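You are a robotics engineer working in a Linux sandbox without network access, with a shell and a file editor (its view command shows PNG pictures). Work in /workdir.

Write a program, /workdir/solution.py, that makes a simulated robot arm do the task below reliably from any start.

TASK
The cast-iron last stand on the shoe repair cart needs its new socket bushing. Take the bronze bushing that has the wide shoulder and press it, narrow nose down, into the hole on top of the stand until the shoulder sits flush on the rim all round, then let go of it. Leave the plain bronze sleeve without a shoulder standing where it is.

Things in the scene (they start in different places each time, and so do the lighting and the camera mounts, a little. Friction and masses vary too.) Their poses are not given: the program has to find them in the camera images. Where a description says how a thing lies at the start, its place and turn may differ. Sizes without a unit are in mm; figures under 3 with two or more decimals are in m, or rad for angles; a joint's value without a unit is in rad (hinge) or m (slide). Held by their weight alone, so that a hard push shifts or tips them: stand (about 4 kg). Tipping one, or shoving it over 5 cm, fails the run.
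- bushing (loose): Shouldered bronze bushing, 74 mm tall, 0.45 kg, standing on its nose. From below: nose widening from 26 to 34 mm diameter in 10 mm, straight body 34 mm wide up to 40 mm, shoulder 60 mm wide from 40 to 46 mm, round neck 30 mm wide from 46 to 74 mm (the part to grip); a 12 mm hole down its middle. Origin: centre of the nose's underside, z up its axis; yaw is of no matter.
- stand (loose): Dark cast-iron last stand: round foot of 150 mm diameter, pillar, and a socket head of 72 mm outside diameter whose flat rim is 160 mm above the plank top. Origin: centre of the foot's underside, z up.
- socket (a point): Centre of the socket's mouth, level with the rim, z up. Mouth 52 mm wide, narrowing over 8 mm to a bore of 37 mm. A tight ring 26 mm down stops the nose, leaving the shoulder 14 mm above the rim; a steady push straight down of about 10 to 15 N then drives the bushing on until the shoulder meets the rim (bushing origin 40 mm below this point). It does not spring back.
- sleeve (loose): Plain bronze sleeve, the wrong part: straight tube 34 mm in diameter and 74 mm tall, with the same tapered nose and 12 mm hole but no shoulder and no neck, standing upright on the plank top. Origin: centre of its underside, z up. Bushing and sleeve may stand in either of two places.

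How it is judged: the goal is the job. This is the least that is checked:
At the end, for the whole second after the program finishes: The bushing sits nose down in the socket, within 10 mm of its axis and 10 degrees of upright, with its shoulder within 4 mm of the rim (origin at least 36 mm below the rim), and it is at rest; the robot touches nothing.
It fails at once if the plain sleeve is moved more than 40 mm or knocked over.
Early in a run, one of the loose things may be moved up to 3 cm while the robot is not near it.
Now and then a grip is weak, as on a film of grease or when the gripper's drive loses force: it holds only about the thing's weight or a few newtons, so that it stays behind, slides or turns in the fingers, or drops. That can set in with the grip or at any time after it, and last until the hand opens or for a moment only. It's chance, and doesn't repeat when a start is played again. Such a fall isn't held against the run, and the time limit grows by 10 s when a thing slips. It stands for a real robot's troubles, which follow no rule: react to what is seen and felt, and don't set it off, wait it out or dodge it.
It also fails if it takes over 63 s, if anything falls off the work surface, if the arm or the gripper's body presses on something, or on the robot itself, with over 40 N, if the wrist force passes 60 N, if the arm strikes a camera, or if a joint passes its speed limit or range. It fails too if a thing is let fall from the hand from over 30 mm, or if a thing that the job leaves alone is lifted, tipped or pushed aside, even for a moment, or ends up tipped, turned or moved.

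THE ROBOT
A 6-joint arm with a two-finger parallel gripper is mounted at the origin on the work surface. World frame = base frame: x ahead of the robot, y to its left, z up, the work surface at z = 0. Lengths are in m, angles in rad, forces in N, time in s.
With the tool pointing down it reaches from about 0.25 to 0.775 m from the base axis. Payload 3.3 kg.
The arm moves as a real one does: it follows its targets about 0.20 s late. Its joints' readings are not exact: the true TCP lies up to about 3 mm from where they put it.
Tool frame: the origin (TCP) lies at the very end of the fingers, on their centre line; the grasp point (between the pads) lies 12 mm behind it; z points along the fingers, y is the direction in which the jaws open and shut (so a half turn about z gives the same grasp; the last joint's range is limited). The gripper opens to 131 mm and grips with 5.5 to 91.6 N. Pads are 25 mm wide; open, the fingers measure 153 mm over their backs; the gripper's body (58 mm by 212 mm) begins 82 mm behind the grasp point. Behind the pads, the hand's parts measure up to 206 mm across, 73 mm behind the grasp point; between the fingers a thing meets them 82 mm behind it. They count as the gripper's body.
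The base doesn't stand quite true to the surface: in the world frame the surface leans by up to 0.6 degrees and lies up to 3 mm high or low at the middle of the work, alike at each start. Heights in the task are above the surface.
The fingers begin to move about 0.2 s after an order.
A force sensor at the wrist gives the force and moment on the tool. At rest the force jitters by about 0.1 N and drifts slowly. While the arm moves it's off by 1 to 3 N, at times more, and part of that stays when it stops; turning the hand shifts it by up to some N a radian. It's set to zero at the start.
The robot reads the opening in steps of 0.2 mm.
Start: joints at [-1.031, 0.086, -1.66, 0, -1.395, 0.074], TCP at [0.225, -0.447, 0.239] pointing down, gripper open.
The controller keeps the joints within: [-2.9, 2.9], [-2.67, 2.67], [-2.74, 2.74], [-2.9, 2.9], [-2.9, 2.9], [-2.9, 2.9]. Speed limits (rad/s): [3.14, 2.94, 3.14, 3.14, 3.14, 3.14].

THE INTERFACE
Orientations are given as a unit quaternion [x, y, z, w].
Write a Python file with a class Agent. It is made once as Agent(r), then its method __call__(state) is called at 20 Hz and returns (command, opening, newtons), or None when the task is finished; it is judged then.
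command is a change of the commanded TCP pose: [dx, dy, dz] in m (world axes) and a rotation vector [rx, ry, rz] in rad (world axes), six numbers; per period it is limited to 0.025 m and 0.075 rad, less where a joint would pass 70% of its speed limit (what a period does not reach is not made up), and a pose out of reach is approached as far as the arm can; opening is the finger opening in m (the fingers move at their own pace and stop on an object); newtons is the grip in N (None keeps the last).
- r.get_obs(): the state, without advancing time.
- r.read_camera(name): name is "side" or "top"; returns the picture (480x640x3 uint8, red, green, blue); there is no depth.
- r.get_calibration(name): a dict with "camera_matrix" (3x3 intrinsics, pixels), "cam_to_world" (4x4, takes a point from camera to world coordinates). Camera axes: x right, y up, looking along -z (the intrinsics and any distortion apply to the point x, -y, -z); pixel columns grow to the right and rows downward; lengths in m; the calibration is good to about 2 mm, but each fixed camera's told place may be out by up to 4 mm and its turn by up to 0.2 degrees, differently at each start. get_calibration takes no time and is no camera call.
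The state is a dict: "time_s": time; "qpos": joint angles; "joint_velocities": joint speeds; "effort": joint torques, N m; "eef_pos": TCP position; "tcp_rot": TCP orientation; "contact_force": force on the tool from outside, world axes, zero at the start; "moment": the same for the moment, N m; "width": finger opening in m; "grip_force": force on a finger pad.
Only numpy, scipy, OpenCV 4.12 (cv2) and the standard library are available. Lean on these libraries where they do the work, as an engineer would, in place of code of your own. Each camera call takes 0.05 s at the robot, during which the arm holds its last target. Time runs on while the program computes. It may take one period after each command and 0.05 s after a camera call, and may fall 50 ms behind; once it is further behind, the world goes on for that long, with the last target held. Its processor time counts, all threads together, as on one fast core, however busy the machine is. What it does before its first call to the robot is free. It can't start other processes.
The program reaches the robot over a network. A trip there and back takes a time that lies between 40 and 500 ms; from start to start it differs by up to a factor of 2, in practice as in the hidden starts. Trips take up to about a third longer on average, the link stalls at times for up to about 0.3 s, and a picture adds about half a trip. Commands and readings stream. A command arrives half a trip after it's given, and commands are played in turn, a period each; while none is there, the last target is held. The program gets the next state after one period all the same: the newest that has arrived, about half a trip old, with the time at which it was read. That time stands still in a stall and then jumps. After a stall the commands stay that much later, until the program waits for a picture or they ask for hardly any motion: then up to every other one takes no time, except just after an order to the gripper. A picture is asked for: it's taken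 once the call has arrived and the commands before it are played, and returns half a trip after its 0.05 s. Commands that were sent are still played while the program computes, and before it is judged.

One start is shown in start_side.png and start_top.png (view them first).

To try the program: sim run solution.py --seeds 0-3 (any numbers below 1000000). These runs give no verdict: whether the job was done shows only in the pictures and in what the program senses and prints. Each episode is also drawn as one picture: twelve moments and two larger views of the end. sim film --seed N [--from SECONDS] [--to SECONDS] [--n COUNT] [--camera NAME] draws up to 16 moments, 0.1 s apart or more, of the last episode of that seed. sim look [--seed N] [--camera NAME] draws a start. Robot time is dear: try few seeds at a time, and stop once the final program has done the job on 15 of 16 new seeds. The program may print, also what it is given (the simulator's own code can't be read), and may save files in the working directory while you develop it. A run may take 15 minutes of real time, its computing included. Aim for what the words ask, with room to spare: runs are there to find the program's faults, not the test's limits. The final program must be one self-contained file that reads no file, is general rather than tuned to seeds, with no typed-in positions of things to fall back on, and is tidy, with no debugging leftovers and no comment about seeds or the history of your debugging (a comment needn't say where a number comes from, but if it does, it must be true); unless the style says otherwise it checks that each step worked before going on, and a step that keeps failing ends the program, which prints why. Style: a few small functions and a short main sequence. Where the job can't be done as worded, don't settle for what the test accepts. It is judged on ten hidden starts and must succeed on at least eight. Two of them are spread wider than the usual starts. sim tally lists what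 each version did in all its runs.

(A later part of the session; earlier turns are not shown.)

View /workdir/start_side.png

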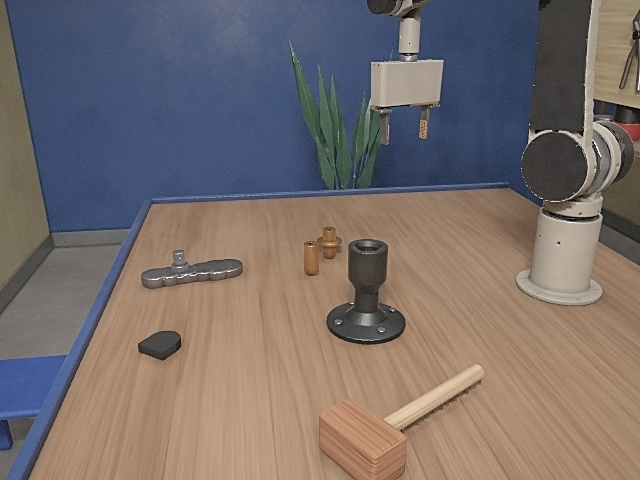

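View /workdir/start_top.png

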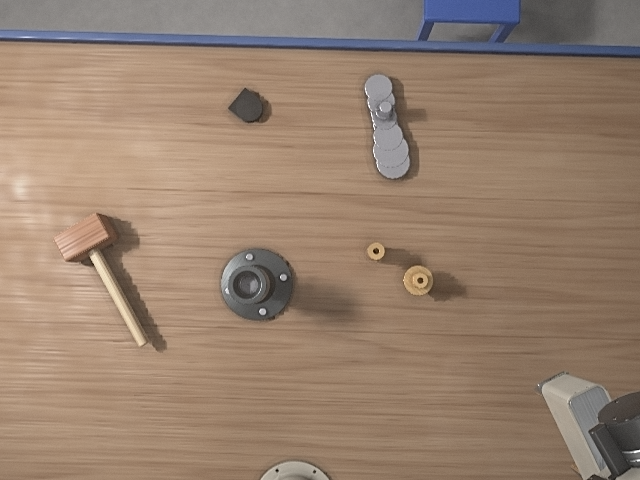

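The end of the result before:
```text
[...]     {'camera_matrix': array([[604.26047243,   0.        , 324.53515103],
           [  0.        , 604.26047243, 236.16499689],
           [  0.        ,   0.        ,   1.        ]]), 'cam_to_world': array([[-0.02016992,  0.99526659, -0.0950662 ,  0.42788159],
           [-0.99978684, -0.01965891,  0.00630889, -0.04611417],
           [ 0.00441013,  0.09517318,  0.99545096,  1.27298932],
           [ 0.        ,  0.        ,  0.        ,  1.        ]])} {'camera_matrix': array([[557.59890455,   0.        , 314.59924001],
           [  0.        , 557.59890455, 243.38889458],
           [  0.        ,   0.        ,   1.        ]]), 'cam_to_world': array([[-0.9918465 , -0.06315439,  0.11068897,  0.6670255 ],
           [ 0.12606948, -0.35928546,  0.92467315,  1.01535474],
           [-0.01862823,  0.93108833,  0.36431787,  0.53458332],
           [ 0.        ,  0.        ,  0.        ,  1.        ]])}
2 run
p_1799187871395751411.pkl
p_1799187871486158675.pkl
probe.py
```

```bash
cd /workdir; python3 -c "
import cv2,numpy as np
out=[]
for i in list(range(13,25))+[1,2,6,10,11,12]:
  im=cv2.imread(f'pics/look_{i}.png')
  f=np.log(cv2.GaussianBlur(im,(0,0),0.8).astype(np.float32)+8)
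  b,g,r=f[...,0],f[...,1],f[...,2]
  y=(g-b); 
  y8=np.clip(y*200+60,0,255).astype(np.uint8)
  bg=cv2.medianBlur(y8,61)
  d=np.clip((y8.astype(int)-bg)*2+60,0,255).astype(np.uint8)
  out.append(d[120:400])
cv2.imwrite('/tmp/a.png',np.vstack([np.hstack(out[i:i+3]) for i in range(0,18,3)]))
c=[(13,487,262),(13,276,228),(14,437,235),(14,265,195),(22,349,255),(22,291,188),(20,500,240),(20,203,265),(2,301,240),(2,268,275),(10,331,270),(11,322,270)]
z=[cv2.resize(cv2.imread(f'pics/look_{i}.png')[y-45:y+45,x-45:x+45],None,fx=5,fy=5,interpolation=cv2.INTER_CUBIC) for i,x,y in c]
cv2.imwrite('/tmp/b.png',np.vstack([np.hstack(z[i:i+4]) for i in range(0,12,4)]))
"
```

View /tmp/a.png

View /tmp/b.png

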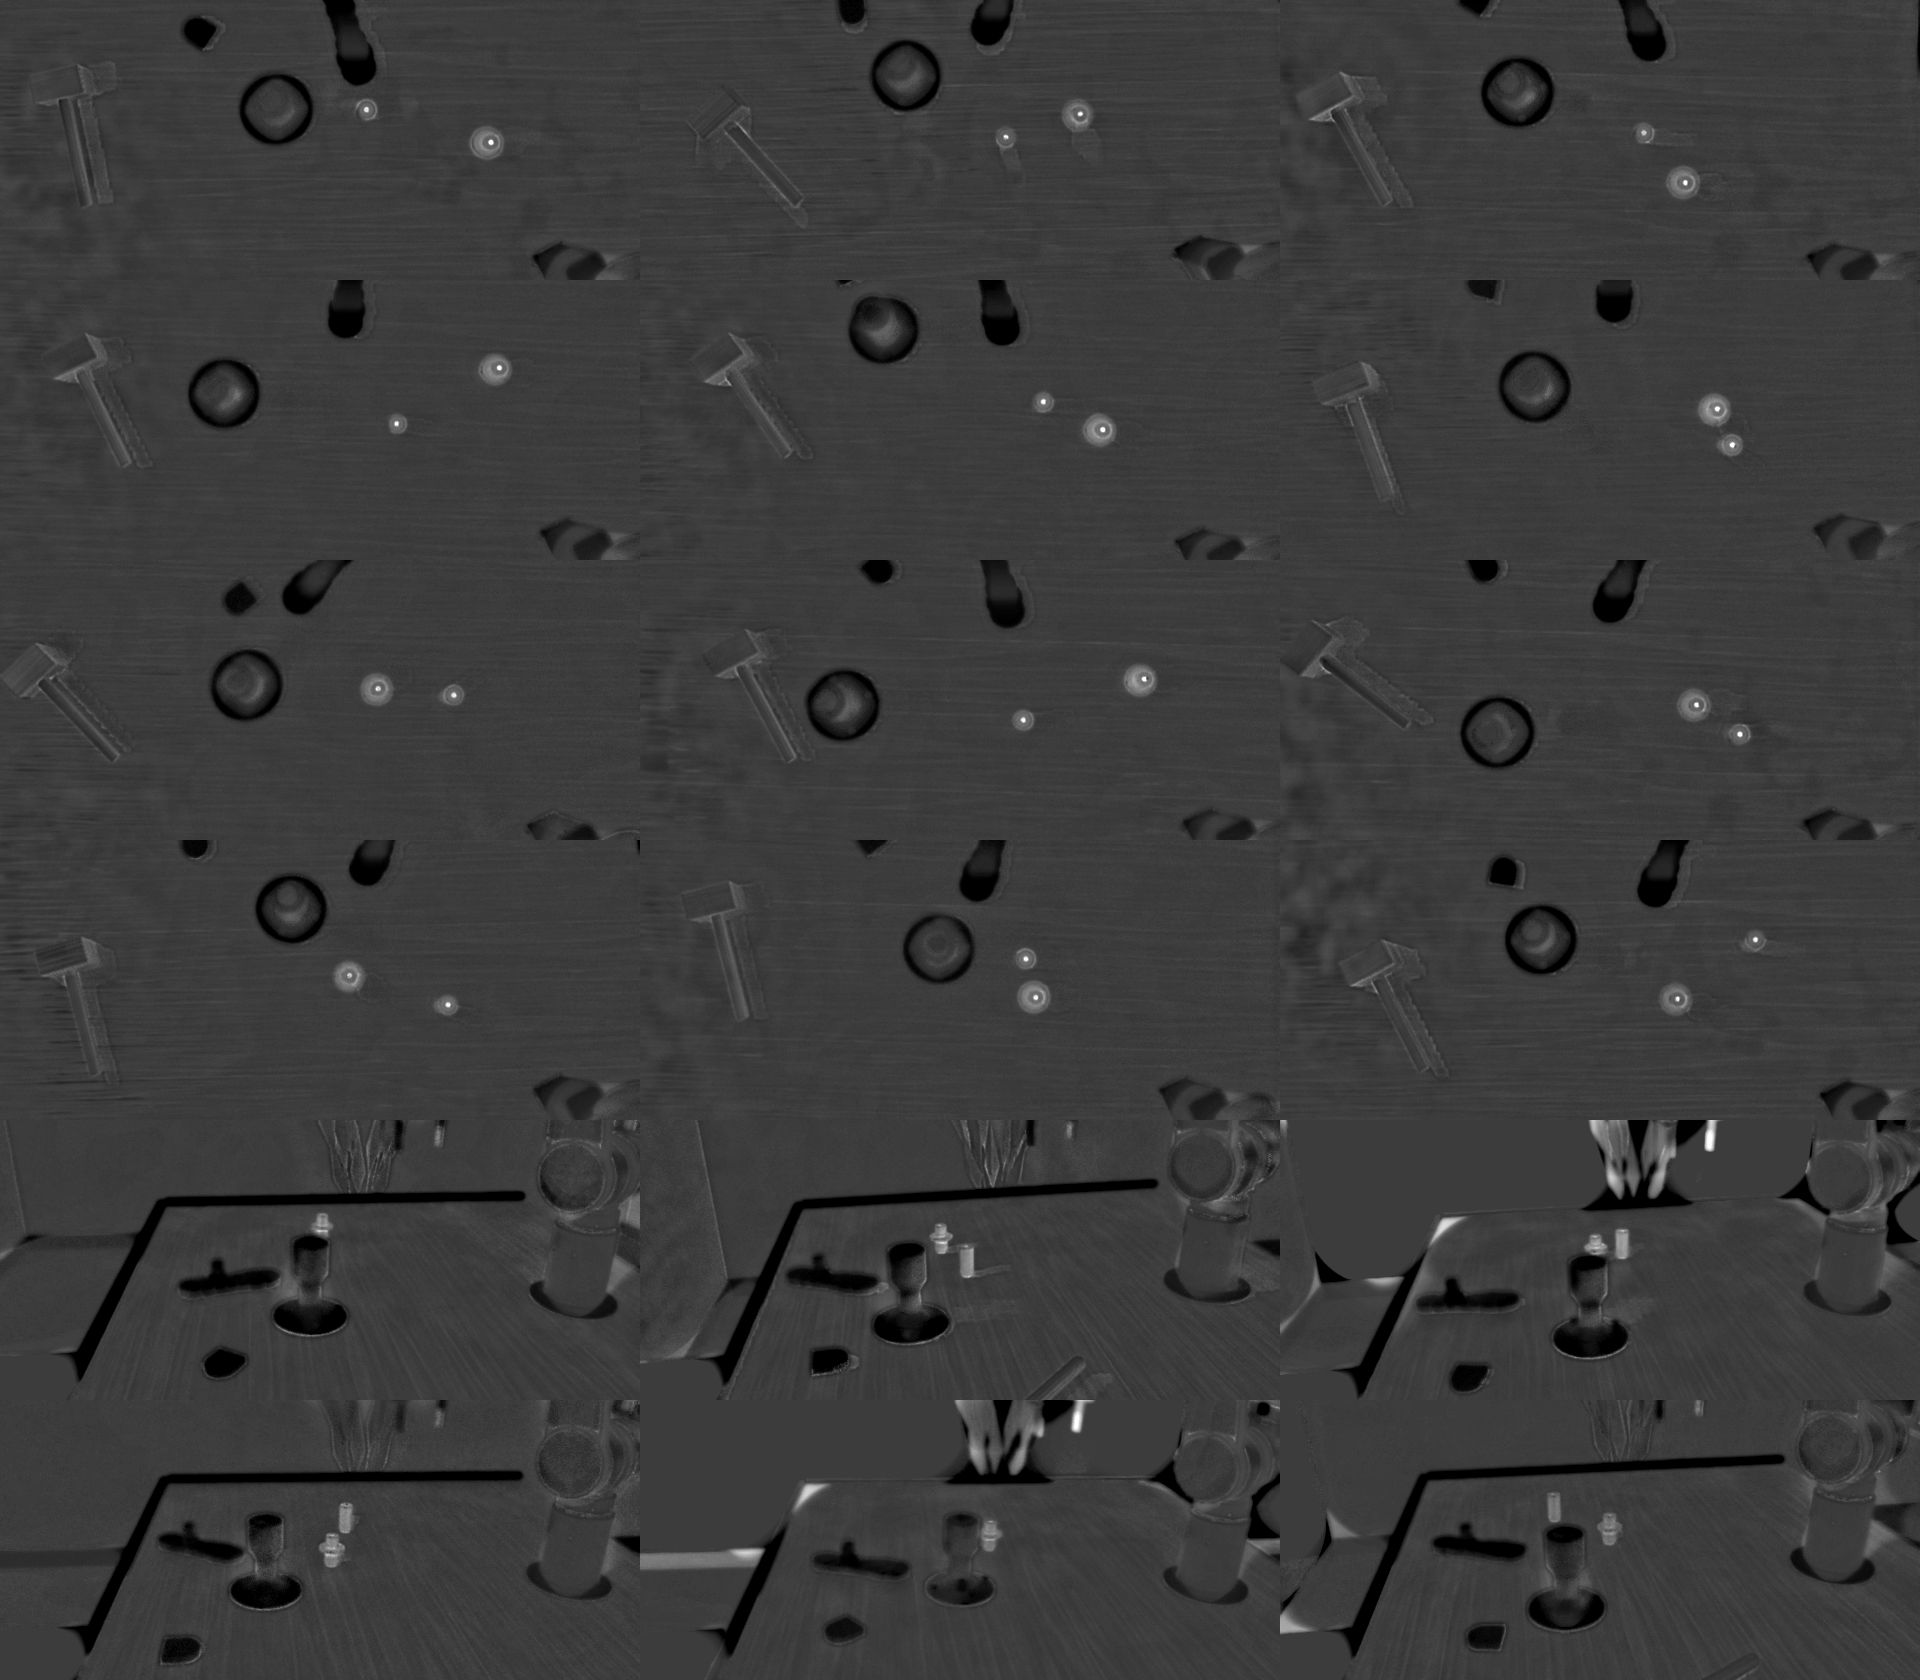

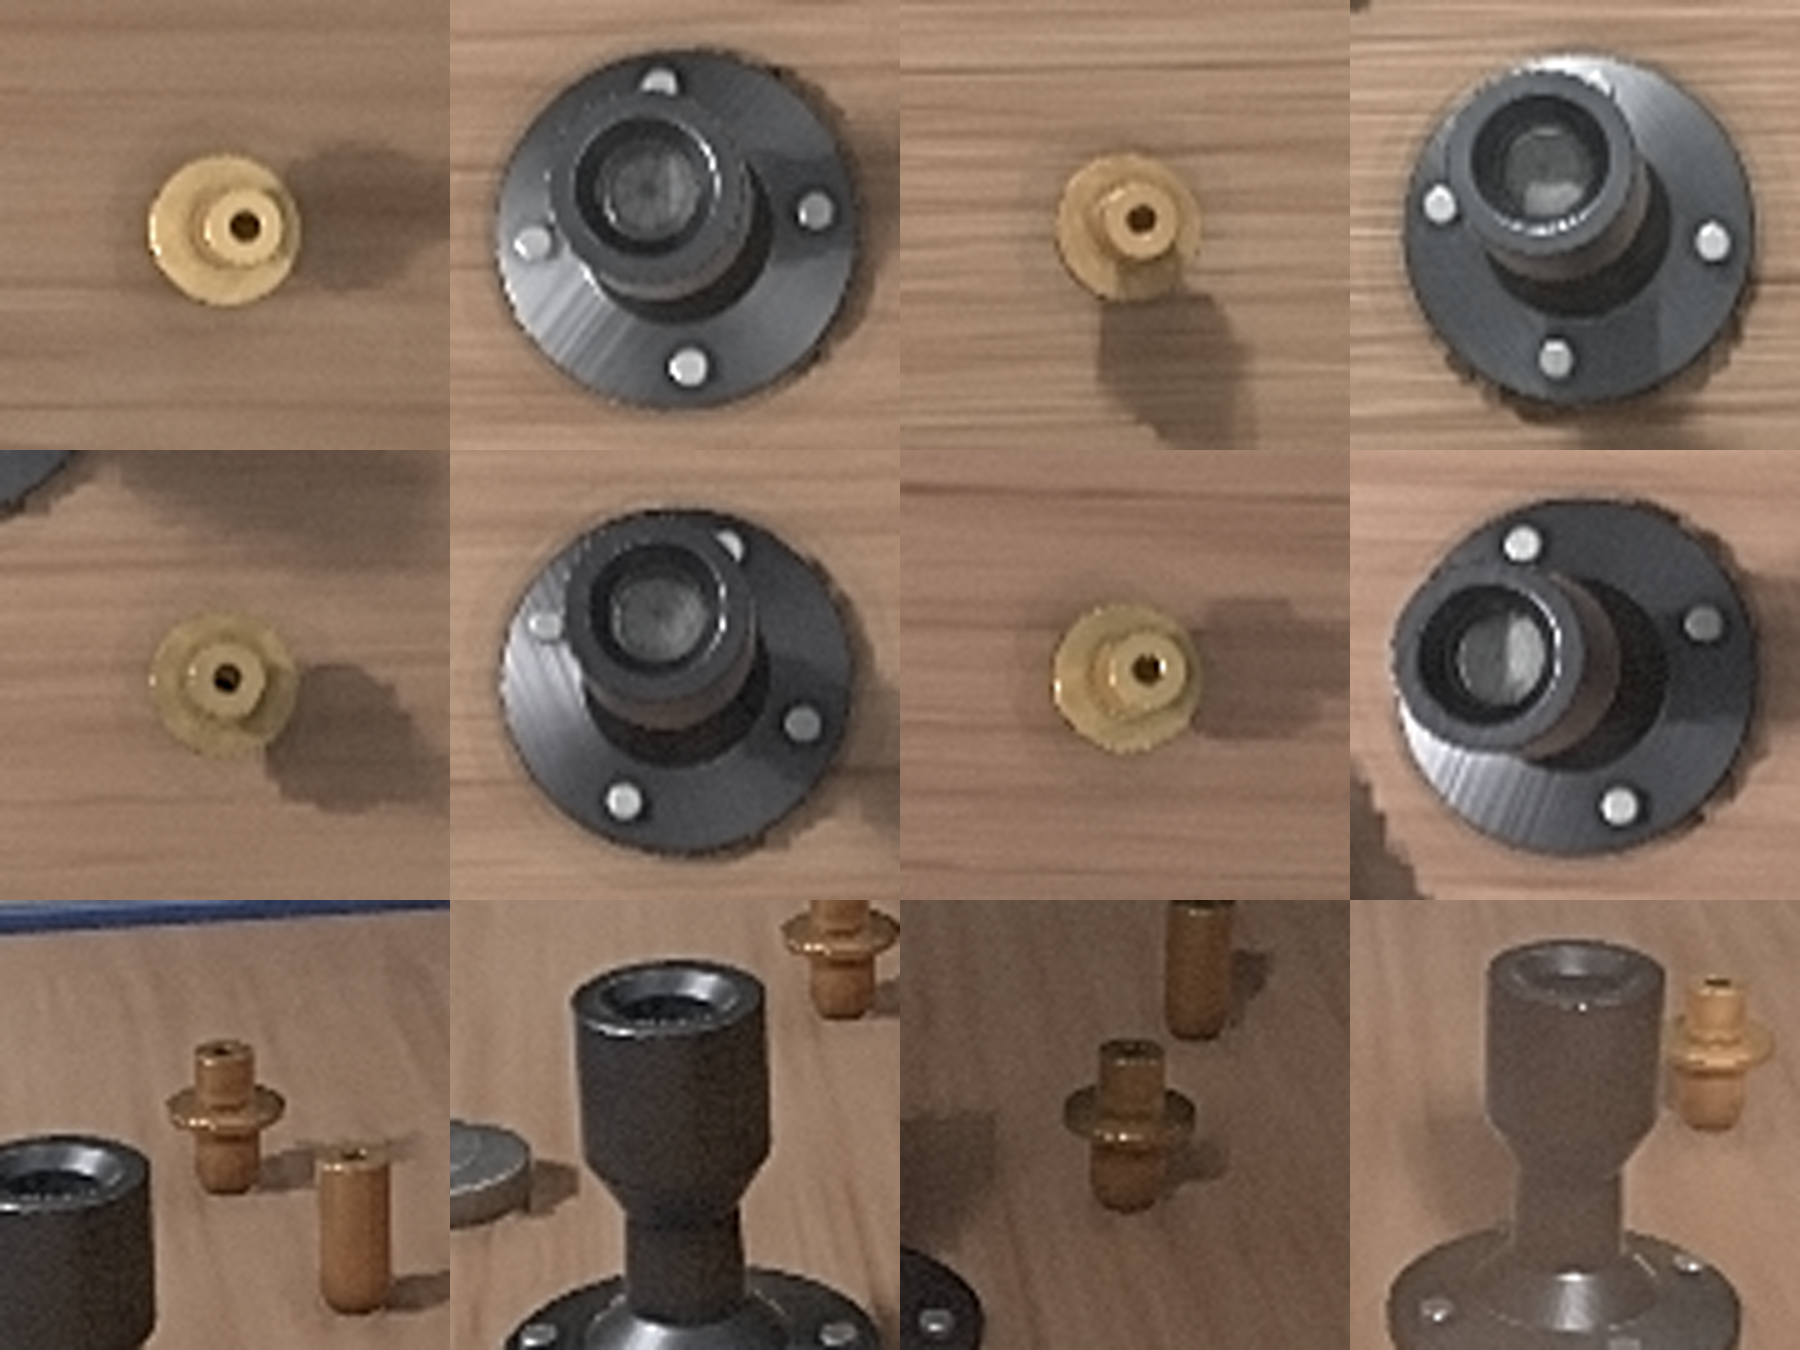

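```bash
cd /workdir; cat > dev/vis.py <<'E'
"""Press the shouldered bronze bushing into the socket of the last stand."""
from collections import namedtuple

import cv2
import numpy as np
from scipy.optimize import minimize
from scipy.spatial.transform import Rotation

UP = np.array([0.0, 0.0, 1.0])
PERIOD = 0.05

# Solids of revolution: convex pieces, each a list of (height, radius) rings.
BUSHING = [[(0, .013), (.010, .017), (.040, .017)], [(.040, .030), (.046, .030)],
           [(.046, .015), (.074, .015)]]
SLEEVE = [[(0, .013), (.010, .017), (.074, .017)]]
STAND = [[(0, .075), (.008, .075)], [(.008, .022), (.085, .022)],
         [(.082, .022), (.100, .036), (.160, .036)]]
RIM_HEIGHT = 0.160
SEAT_DEPTH = 0.040

Part = namedtuple("Part", "origin axis score")


class Failure(Exception):
    """A step did not work."""


# ---------------------------------------------------------------- vision

class View:
    """A calibrated picture, reduced to how much yellower than the plank each pixel is."""

    def __init__(self, picture, calibration):
        self.matrix = np.asarray(calibration["camera_matrix"])
        pose = np.asarray(calibration["cam_to_world"])
        self.axes, self.centre = pose[:3, :3] * [1, -1, -1], pose[:3, 3]
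        logs = np.log(cv2.GaussianBlur(picture.astype(np.float32), (0, 0), 0.7) + 8)
        self.yellow = logs[..., 1] - logs[..., 2]
        plank = np.median(self.yellow[240::4, ::4])
        self.bronze = np.clip((self.yellow - plank - 0.04) / 0.12, 0, 1)
        self.iron = np.clip((0.8 - self.yellow / plank) / 0.5, 0, 1)

    def project(self, points):
        rays = (points - self.centre) @ self.axes @ self.matrix.T
        return rays[..., :2] / rays[..., 2:]

    def point_at(self, pixel, height):
        ray = self.axes @ np.linalg.solve(self.matrix, [*pixel, 1])
        return self.centre + ray * (height - self.centre[2]) / ray[2]
E
cat > /tmp/t.py <<'E'
import sys,glob,pickle; sys.path.insert(0,'/workdir/dev')
from vis import *
d=pickle.load(open(sorted(glob.glob('/workdir/dev/p_*'))[0],'rb'))
out=[]
for i in range(1,25):
    im=cv2.imread(f'/workdir/pics/look_{i}.png')[...,::-1]
    v=View(im,d['top']); print(i,np.median(v.yellow[240::4,::4]))
    out.append(np.dstack([v.iron,v.bronze,v.bronze])[100:400,150:550]*255)
cv2.imwrite('/tmp/a.png',np.vstack([np.hstack(out[i:i+4]) for i in range(0,24,4)]))
E
python3 /tmp/t.py
```

View /tmp/a.png

```text
1 0.1814065
2 0.17355609
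3 0.18586636
4 0.17095232
5 0.17679095
6 0.15843153
7 0.17540646
8 0.17211962
9 0.18052483
10 0.1822257
11 0.16874456
12 0.19626117
13 0.18265438
14 0.19021988
15 0.1725254
16 0.1701994
17 0.16622925
18 0.15454125
19 0.16188121
20 0.15434599
21 0.181633
22 0.17329335
23 0.15579319
24 0.20296645
[ WARN:0@0.532] global loadsave.cpp:1063 imwrite_ Unsupported depth image for selected encoder is fallbacked to CV_8U.
```

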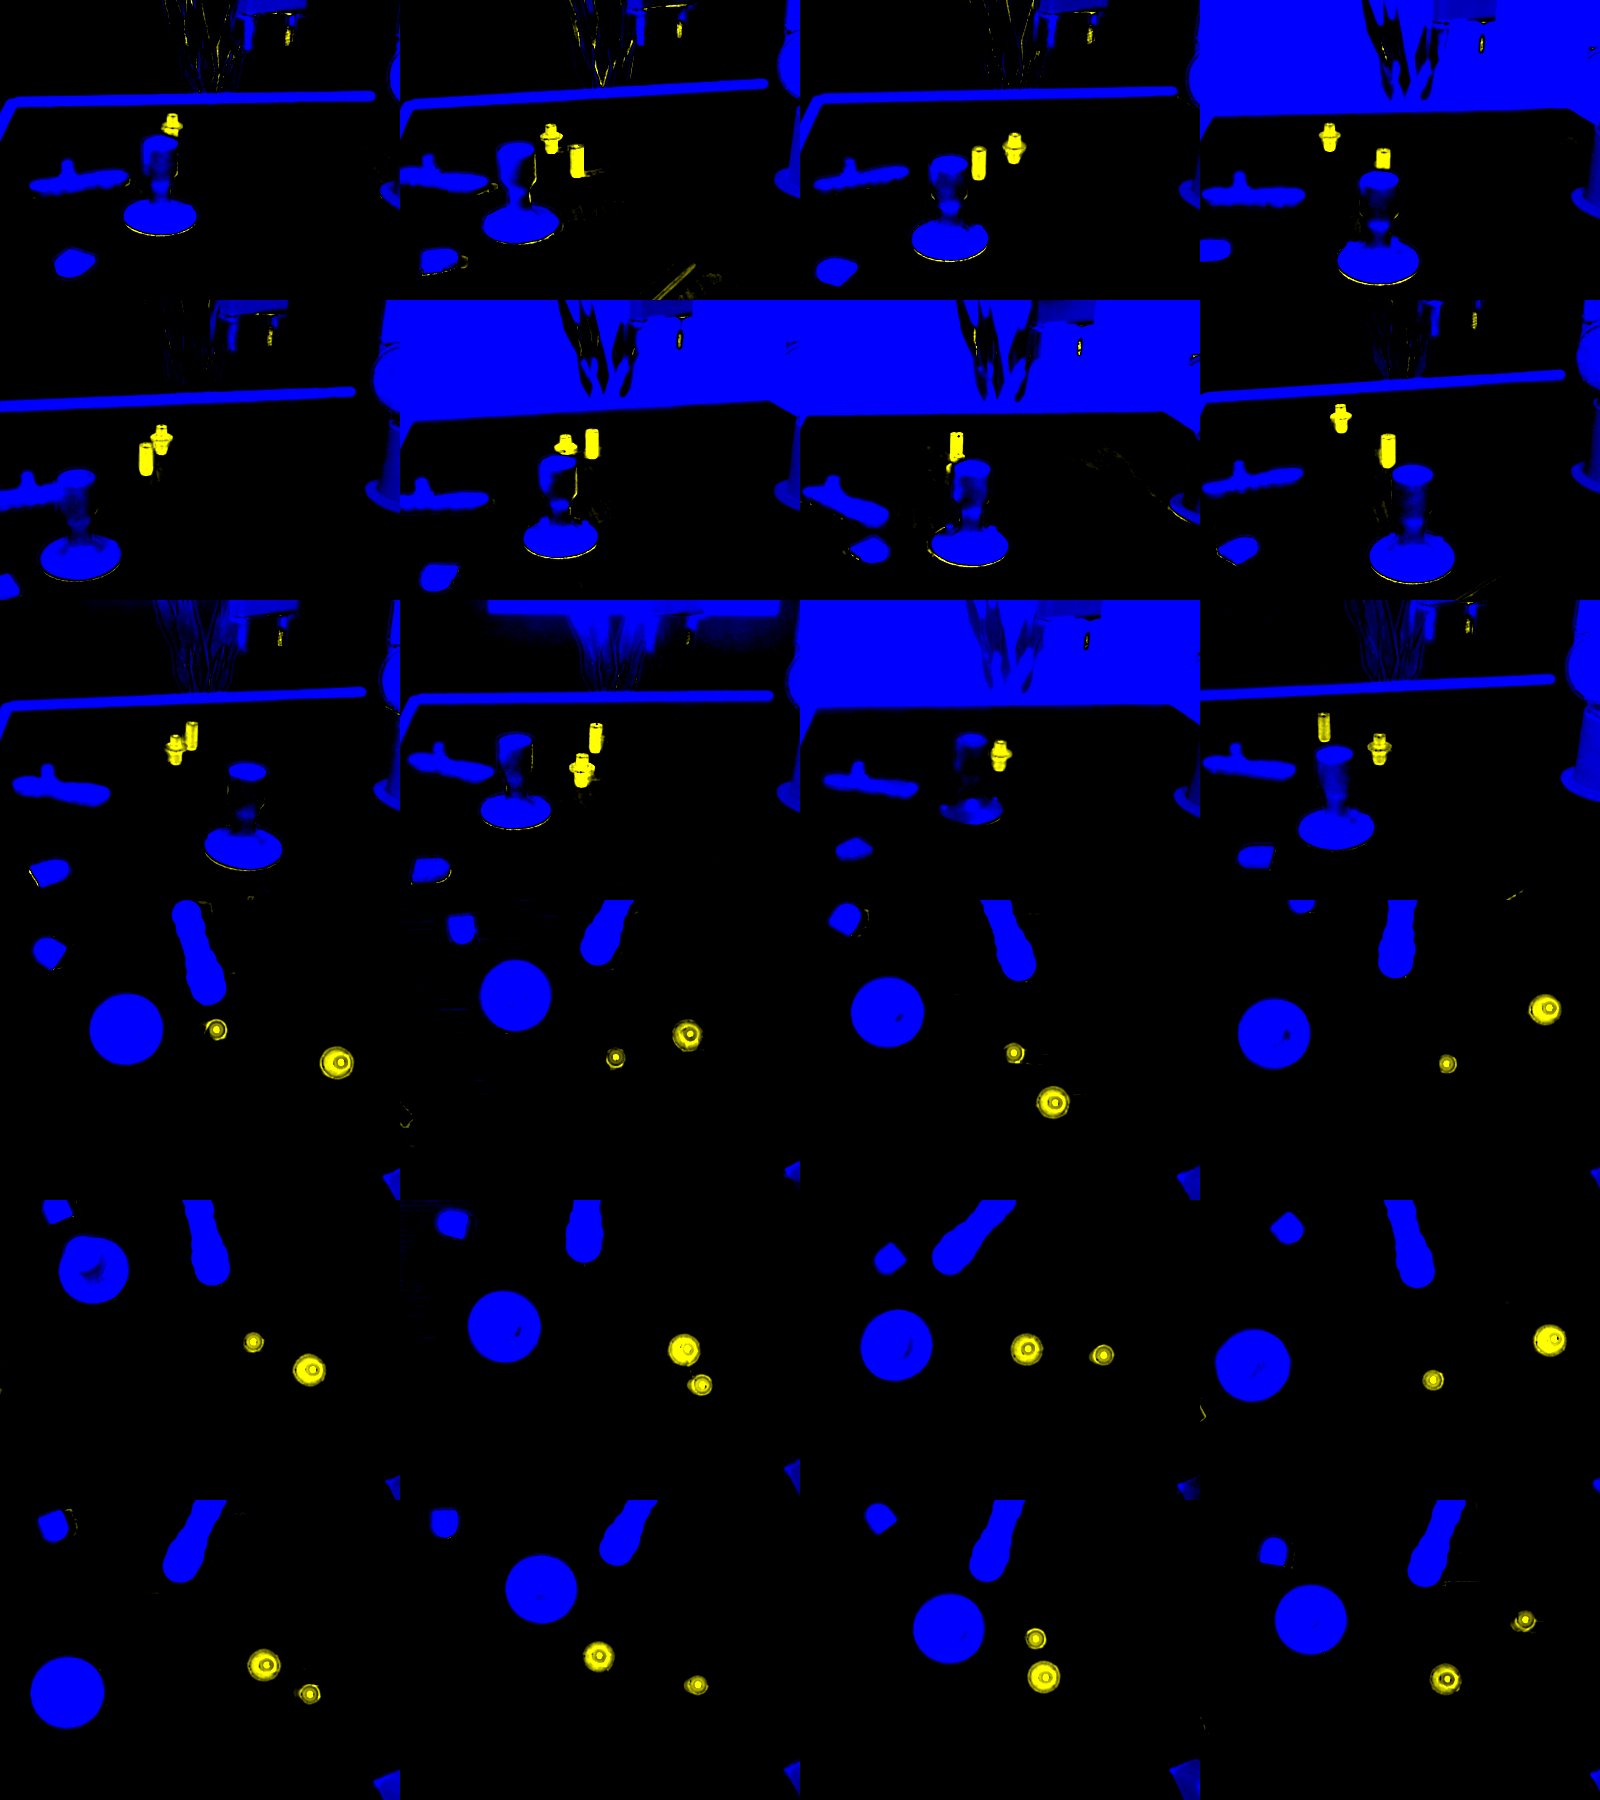

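```bash
cd /workdir; cat > dev/vis.py <<'E'
"""Press the shouldered bronze bushing into the socket of the last stand."""
from collections import namedtuple

import cv2
import numpy as np
from scipy.optimize import minimize
from scipy.spatial.transform import Rotation

UP = np.array([0.0, 0.0, 1.0])
LEVEL = np.array([1.0, 1.0, 0.0])
PERIOD = 0.05

# Solids of revolution: convex pieces, each a list of (height, radius) rings.
BUSHING = [[(0, .013), (.010, .017), (.040, .017)], [(.040, .030), (.046, .030)],
           [(.046, .015), (.074, .015)]]
SLEEVE = [[(0, .013), (.010, .017), (.074, .017)]]
STAND = [[(0, .075), (.008, .075)], [(.008, .022), (.085, .022)],
         [(.082, .022), (.100, .036), (.160, .036)]]
RIM_HEIGHT = 0.160
SEAT_DEPTH = 0.040

Part = namedtuple("Part", "origin axis score")


class Failure(Exception):
    """A step did not work."""


def unit(vector):
    return vector / np.linalg.norm(vector)


def heading(angle):
    return np.array([np.cos(angle), np.sin(angle), 0.0])


# ---------------------------------------------------------------- vision

class View:
    """A calibrated picture as evidence maps: positive inside a thing, negative outside."""

    def __init__(self, picture, calibration):
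        self.matrix = np.asarray(calibration["camera_matrix"])
        pose = np.asarray(calibration["cam_to_world"])
        self.axes, self.centre = pose[:3, :3] * [1, -1, -1], pose[:3, 3]
        logs = np.log(cv2.GaussianBlur(picture.astype(np.float32), (0, 0), 0.7) + 8)
        yellow = logs[..., 1] - logs[..., 2]
        plank = np.median(yellow[240::4, ::4])
        self.bronze = np.clip((yellow - plank - 0.07) / 0.05, -1, 1)
        self.iron = np.clip((0.55 - yellow / plank) / 0.25, -1, 1)
        self.dark_edge = cv2.Laplacian(logs[..., 0], -1)

    def project(self, points):
        rays = (points - self.centre) @ self.axes @ self.matrix.T
        return rays[..., :2] / rays[..., 2:]

    def point_at(self, pixel, height):
        ray = self.axes @ np.linalg.solve(self.matrix, [*pixel, 1])
        return self.centre + ray * (height - self.centre[2]) / ray[2]

    def across(self, point):
        """The level direction at right angles to the line of sight."""
        return unit(np.cross(point - self.centre, UP))

    def outlines(self, shape, origin, axis):
        first = unit(np.cross(axis, np.eye(3)[np.argmin(np.abs(axis))]))
        turn = np.linspace(0, 2 * np.pi, 40, endpoint=False)[:, None]
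        circle = np.cos(turn) * first + np.sin(turn) * np.cross(axis, first)
        pieces = [np.vstack([origin + h * axis + r * circle for h, r in rings]) for rings in shape]
        return [cv2.convexHull(self.project(p).astype(np.float32))[:, 0] for p in pieces]


def silhouette_scorer(view, evidence, shape, origin, axis, margin=22, zoom=4):
    """Make a function giving the evidence sum and the area of a silhouette near a pose."""
    x, y, w, h = cv2.boundingRect(np.vstack(view.outlines(shape, origin, axis)))
    corner, size = np.array([x, y]) - margin, np.array([w, h]) + 2 * margin
    patch = cv2.getRectSubPix(evidence, size.tolist(), (corner + (size - 1) / 2).tolist())
    patch = cv2.resize(patch, None, fx=zoom, fy=zoom)

    def score(origin, axis):
        mask = np.zeros(patch.shape, np.uint8)
        for outline in view.outlines(shape, origin, axis):
            points = ((outline - corner + 0.5) * zoom - 0.5) * 16
            cv2.fillConvexPoly(mask, points.round().astype(np.int32), 1, shift=4)
        area = max(cv2.countNonZero(mask), 1) / zoom ** 2
        return cv2.mean(patch, mask)[0] * area, area
    return score


def fit(view, evidence, shape, pose, steps):
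    """Tune the parameters of pose(p) -> (origin, axis) so the silhouette covers the evidence."""
    start = np.zeros(len(steps))
    score = silhouette_scorer(view, evidence, shape, *pose(start))
    best = minimize(lambda p: -score(*pose(p * steps))[0], start, method="Nelder-Mead",
                    options=dict(initial_simplex=np.vstack([start, np.eye(len(steps))]),
                                 xatol=0.03, fatol=np.inf, maxfev=150))
    found = pose(best.x * steps)
    total, area = score(*found)
    return Part(*found, total / area)


def fit_upright(view, evidence, shape, guess, directions=np.eye(3)[:2]):
    return fit(view, evidence, shape, lambda p: (guess + p @ np.array(directions), UP),
               [0.004] * len(directions))


def best_disc(view, evidence, radius, height):
    """The point at the given height around which a disc of this radius holds most evidence."""
    size = int(radius * view.matrix[0, 0] / (view.centre[2] - height)) * 2 + 1
    disc = cv2.getStructuringElement(cv2.MORPH_ELLIPSE, (size, size)).astype(np.float32)
    match = cv2.filter2D(evidence, -1, disc, borderType=cv2.BORDER_CONSTANT)
    return view.point_at(cv2.minMaxLoc(match)[3], height)


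def within_reach(view, evidence):
    """The evidence with everything beyond the arm's reach counted as background."""
    arc = np.array([heading(a) for a in np.linspace(-1.3, 1.3, 30)])
    border = view.project(np.vstack([0.83 * arc, 0.22 * arc[::-1]]))
    mask = cv2.fillPoly(np.zeros(evidence.shape, np.uint8), [border.astype(np.int32)], 1)
    return np.where(mask, evidence, np.float32(-1))


def without(view, evidence, shape, part, value=-1):
    """The evidence with a known thing painted over."""
    evidence = evidence.copy()
    for outline in view.outlines(shape, part.origin, part.axis):
        cv2.fillConvexPoly(evidence, outline.round().astype(np.int32), value)
    return evidence


def find_stand(top):
    guess = best_disc(top, within_reach(top, top.iron), 0.075, 0)
    return fit_upright(top, top.iron, STAND, guess)


def find_parts(top):
    bronze = within_reach(top, top.bronze)
    bushing = fit_upright(top, bronze, BUSHING, best_disc(top, bronze, 0.030, 0.04) * LEVEL)
    rest = without(top, bronze, BUSHING, bushing)
    sleeve = fit_upright(top, rest, SLEEVE, best_disc(top, rest, 0.017, 0.06) * LEVEL)
    return bushing, sleeve
E
cat > /tmp/t.py <<'E'
import sys,glob,pickle,time; sys.path.insert(0,'/workdir/dev')
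from vis import *
np.set_printoptions(precision=4,suppress=True)
def crop(im,v,shape,p,R=60,Z=4):
    c=v.project(p.origin+p.axis*shape[-1][-1][0]/2).astype(int)
    z=cv2.resize(im[c[1]-R:c[1]+R,c[0]-R:c[0]+R,::-1],None,fx=Z,fy=Z,interpolation=cv2.INTER_CUBIC)
    for o in v.outlines(shape,p.origin,p.axis):
        cv2.polylines(z,[(((o-c+R+.5)*Z-.5)).round().astype(np.int32)],True,(0,255,0))
    return z
rows=[]
for f in sorted(glob.glob('/workdir/dev/p_*')):
    d=pickle.load(open(f,'rb')); t=time.process_time()
    top=View(d['itop'],d['top']); side=View(d['iside'],d['side'])
    st=find_stand(top); b,s=find_parts(top)
    s2=fit_upright(side,side.dark_edge,STAND,st.origin)
    b2=fit_upright(side,side.bronze,BUSHING,b.origin,[side.across(b.origin),UP])
    print(st,s2,b,b2,s,time.process_time()-t,sep='\n')
    rows.append(np.hstack([crop(d['itop'],top,STAND,st),crop(d['iside'],side,STAND,s2),crop(d['itop'],top,BUSHING,b),crop(d['iside'],side,BUSHING,b2)]))
cv2.imwrite('/tmp/a.png',np.vstack(rows))
E
python3 /tmp/t.py
```

View /tmp/a.png

```text
Part(origin=array([0.6394, 0.0699, 0.    ]), axis=array([0., 0., 1.]), score=0.9663509600140564)
Part(origin=array([0.6417, 0.0673, 0.    ]), axis=array([0., 0., 1.]), score=0.02205866147001098)
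Part(origin=array([ 0.5417, -0.2835,  0.    ]), axis=array([0., 0., 1.]), score=0.6014220893671129)
Part(origin=array([ 0.5461, -0.2839,  0.0009]), axis=array([0., 0., 1.]), score=0.7678045419267544)
Part(origin=array([ 0.4963, -0.1357,  0.    ]), axis=array([0., 0., 1.]), score=0.33099783531805854)
0.073309458
Part(origin=array([0.5661, 0.0338, 0.    ]), axis=array([0., 0., 1.]), score=0.9558283094357037)
Part(origin=array([0.5632, 0.0385, 0.    ]), axis=array([0., 0., 1.]), score=0.022155249258787146)
Part(origin=array([ 0.4903, -0.3926,  0.    ]), axis=array([0., 0., 1.]), score=0.789547104950278)
Part(origin=array([ 0.4886, -0.3924, -0.0036]), axis=array([0., 0., 1.]), score=0.4490267339390935)
Part(origin=array([ 0.5586, -0.1533,  0.    ]), axis=array([0., 0., 1.]), score=0.4936006566322988)
0.0703702890000002
```

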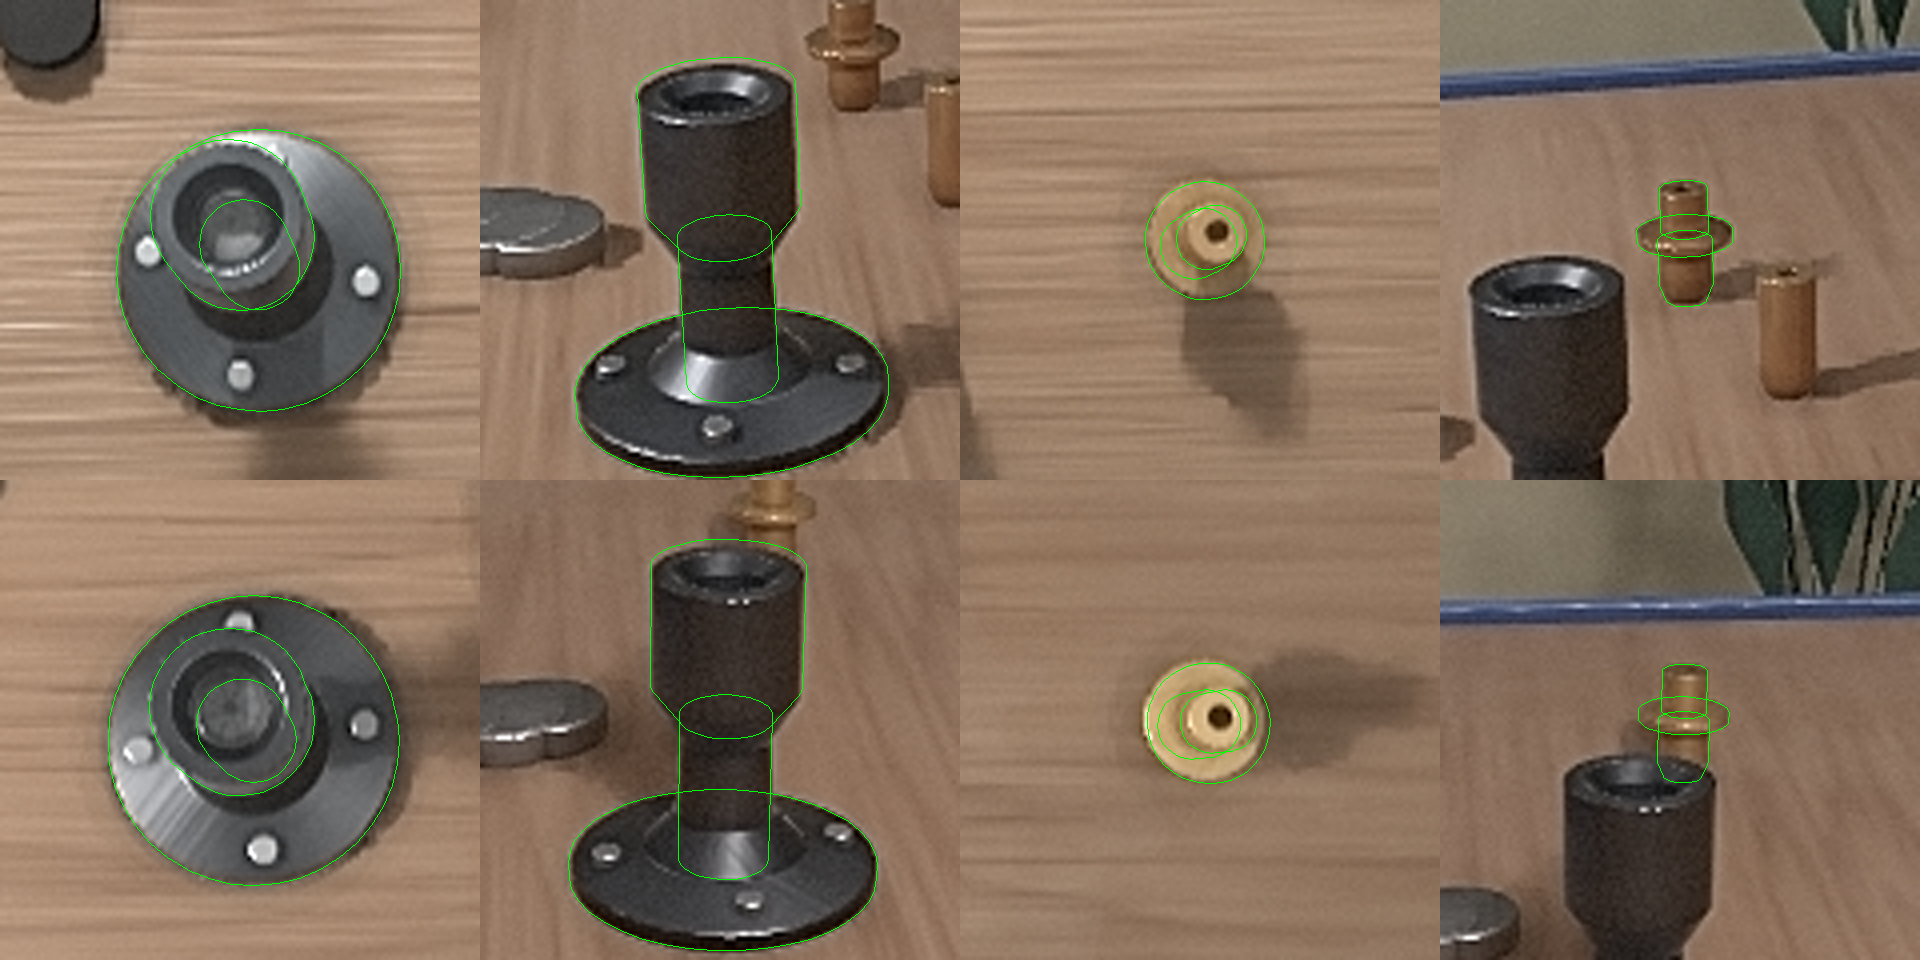

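```bash
cd /workdir; cat > /tmp/t2.py <<'E'
import sys,glob,pickle,time; sys.path.insert(0,'/workdir/dev')
from vis import *
np.set_printoptions(precision=4,suppress=True)
for f in sorted(glob.glob('/workdir/dev/p_*')):
    d=pickle.load(open(f,'rb'))
    top=View(d['itop'],d['top']); side=View(d['iside'],d['side'])
    st=find_stand(top); b,s=find_parts(top)
    for ch in (0,.001,.002,.003):
      for ft in (.006,.008,.010):
        S=[[(0,.075),(ft,.075)],[(.008,.022),(.085,.022)],[(.082,.022),(.1,.036),(.16-ch,.036),(.16,.036-ch)]]
        p=fit_upright(side,side.dark_edge,S,st.origin); print(ch,ft,p.origin-st.origin,p.score)
    for sg in (0.1,1,1.5,2.5):
        print(sg,fit_upright(top,cv2.GaussianBlur(top.bronze,(0,0),sg),BUSHING,b.origin).origin, fit_upright(top,cv2.GaussianBlur(top.iron,(0,0),sg),STAND,st.origin).origin)
    print('hole',fit_upright(top,top.dark_edge,[[(.074,.006)]],b.origin))
    print('mouth',fit_upright(top,top.dark_edge,[[(.16,.026)]],st.origin))
E
python3 /tmp/t2.py
```

```text
0 0.006 [ 0.0025 -0.0036  0.    ] 0.023369439226766098
0 0.008 [ 0.0023 -0.0025  0.    ] 0.02205866147001098
0 0.01 [ 0.0027 -0.0021  0.    ] 0.01893272086393207
0.001 0.006 [ 0.0024 -0.0036  0.    ] 0.023645772312276894
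0.001 0.008 [ 0.0025 -0.0021  0.    ] 0.022325735214172922
0.001 0.01 [ 0.0029 -0.0021  0.    ] 0.019260927259724923
0.002 0.006 [ 0.0025 -0.0036  0.    ] 0.024054809037764847
0.002 0.008 [ 0.0027 -0.0021  0.    ] 0.02277930029609201
0.002 0.01 [ 0.0029 -0.002   0.    ] 0.01975951506175725
0.003 0.006 [ 0.0026 -0.0031  0.    ] 0.02458188369139663
0.003 0.008 [ 0.0025 -0.0024  0.    ] 0.023388043698965338
0.003 0.01 [ 0.0027 -0.002   0.    ] 0.02039464086038955
0.1 [ 0.5417 -0.2835  0.    ] [0.6394 0.0699 0.    ]
1 [ 0.5423 -0.2837  0.    ] [0.6393 0.0698 0.    ]
1.5 [ 0.5428 -0.2839  0.    ] [0.6394 0.0699 0.    ]
2.5 [ 0.5428 -0.284   0.    ] [0.6394 0.0699 0.    ]
hole Part(origin=array([ 0.5437, -0.2838,  0.    ]), axis=array([0., 0., 1.]), score=0.20146560995588722)
mouth Part(origin=array([0.6398, 0.0698, 0.    ]), axis=array([0., 0., 1.]), score=0.034279471533033436)
0 0.006 [-0.0034  0.0037  0.    ] 0.023054690008570296
0 0.008 [-0.0029  0.0047  0.    ] 0.022155249258787146
0 0.01 [-0.0025  0.0048  0.    ] 0.019665670039102297
0.001 0.006 [-0.0034  0.0037  0.    ] 0.0232823404200661
0.001 0.008 [-0.0029  0.0046  0.    ] 0.022410979712967374
0.001 0.01 [-0.0025  0.0048  0.    ] 0.019910130319744864
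0.002 0.006 [-0.0034  0.0037  0.    ] 0.0236141940445939
0.002 0.008 [-0.003   0.0048  0.    ] 0.022715916350884095
0.002 0.01 [-0.0025  0.0048  0.    ] 0.020242451595657587
0.003 0.006 [-0.0032  0.0037  0.    ] 0.02399000644726478
0.003 0.008 [-0.003   0.0048  0.    ] 0.023151053867629803
0.003 0.01 [-0.0026  0.0048  0.    ] 0.020667001525965786
0.1 [ 0.4912 -0.3871  0.    ] [0.5662 0.0337 0.    ]
1 [ 0.4918 -0.3888  0.    ] [0.566 0.034 0.   ]
1.5 [ 0.4917 -0.3897  0.    ] [0.5661 0.0337 0.    ]
2.5 [ 0.4918 -0.3897  0.    ] [0.5661 0.0337 0.    ]
hole Part(origin=array([ 0.4918, -0.3897,  0.    ]), axis=array([0., 0., 1.]), score=0.26002594036707005)
mouth Part(origin=array([0.5657, 0.0349, 0.    ]), axis=array([0., 0., 1.]), score=0.025111923421037546)
```

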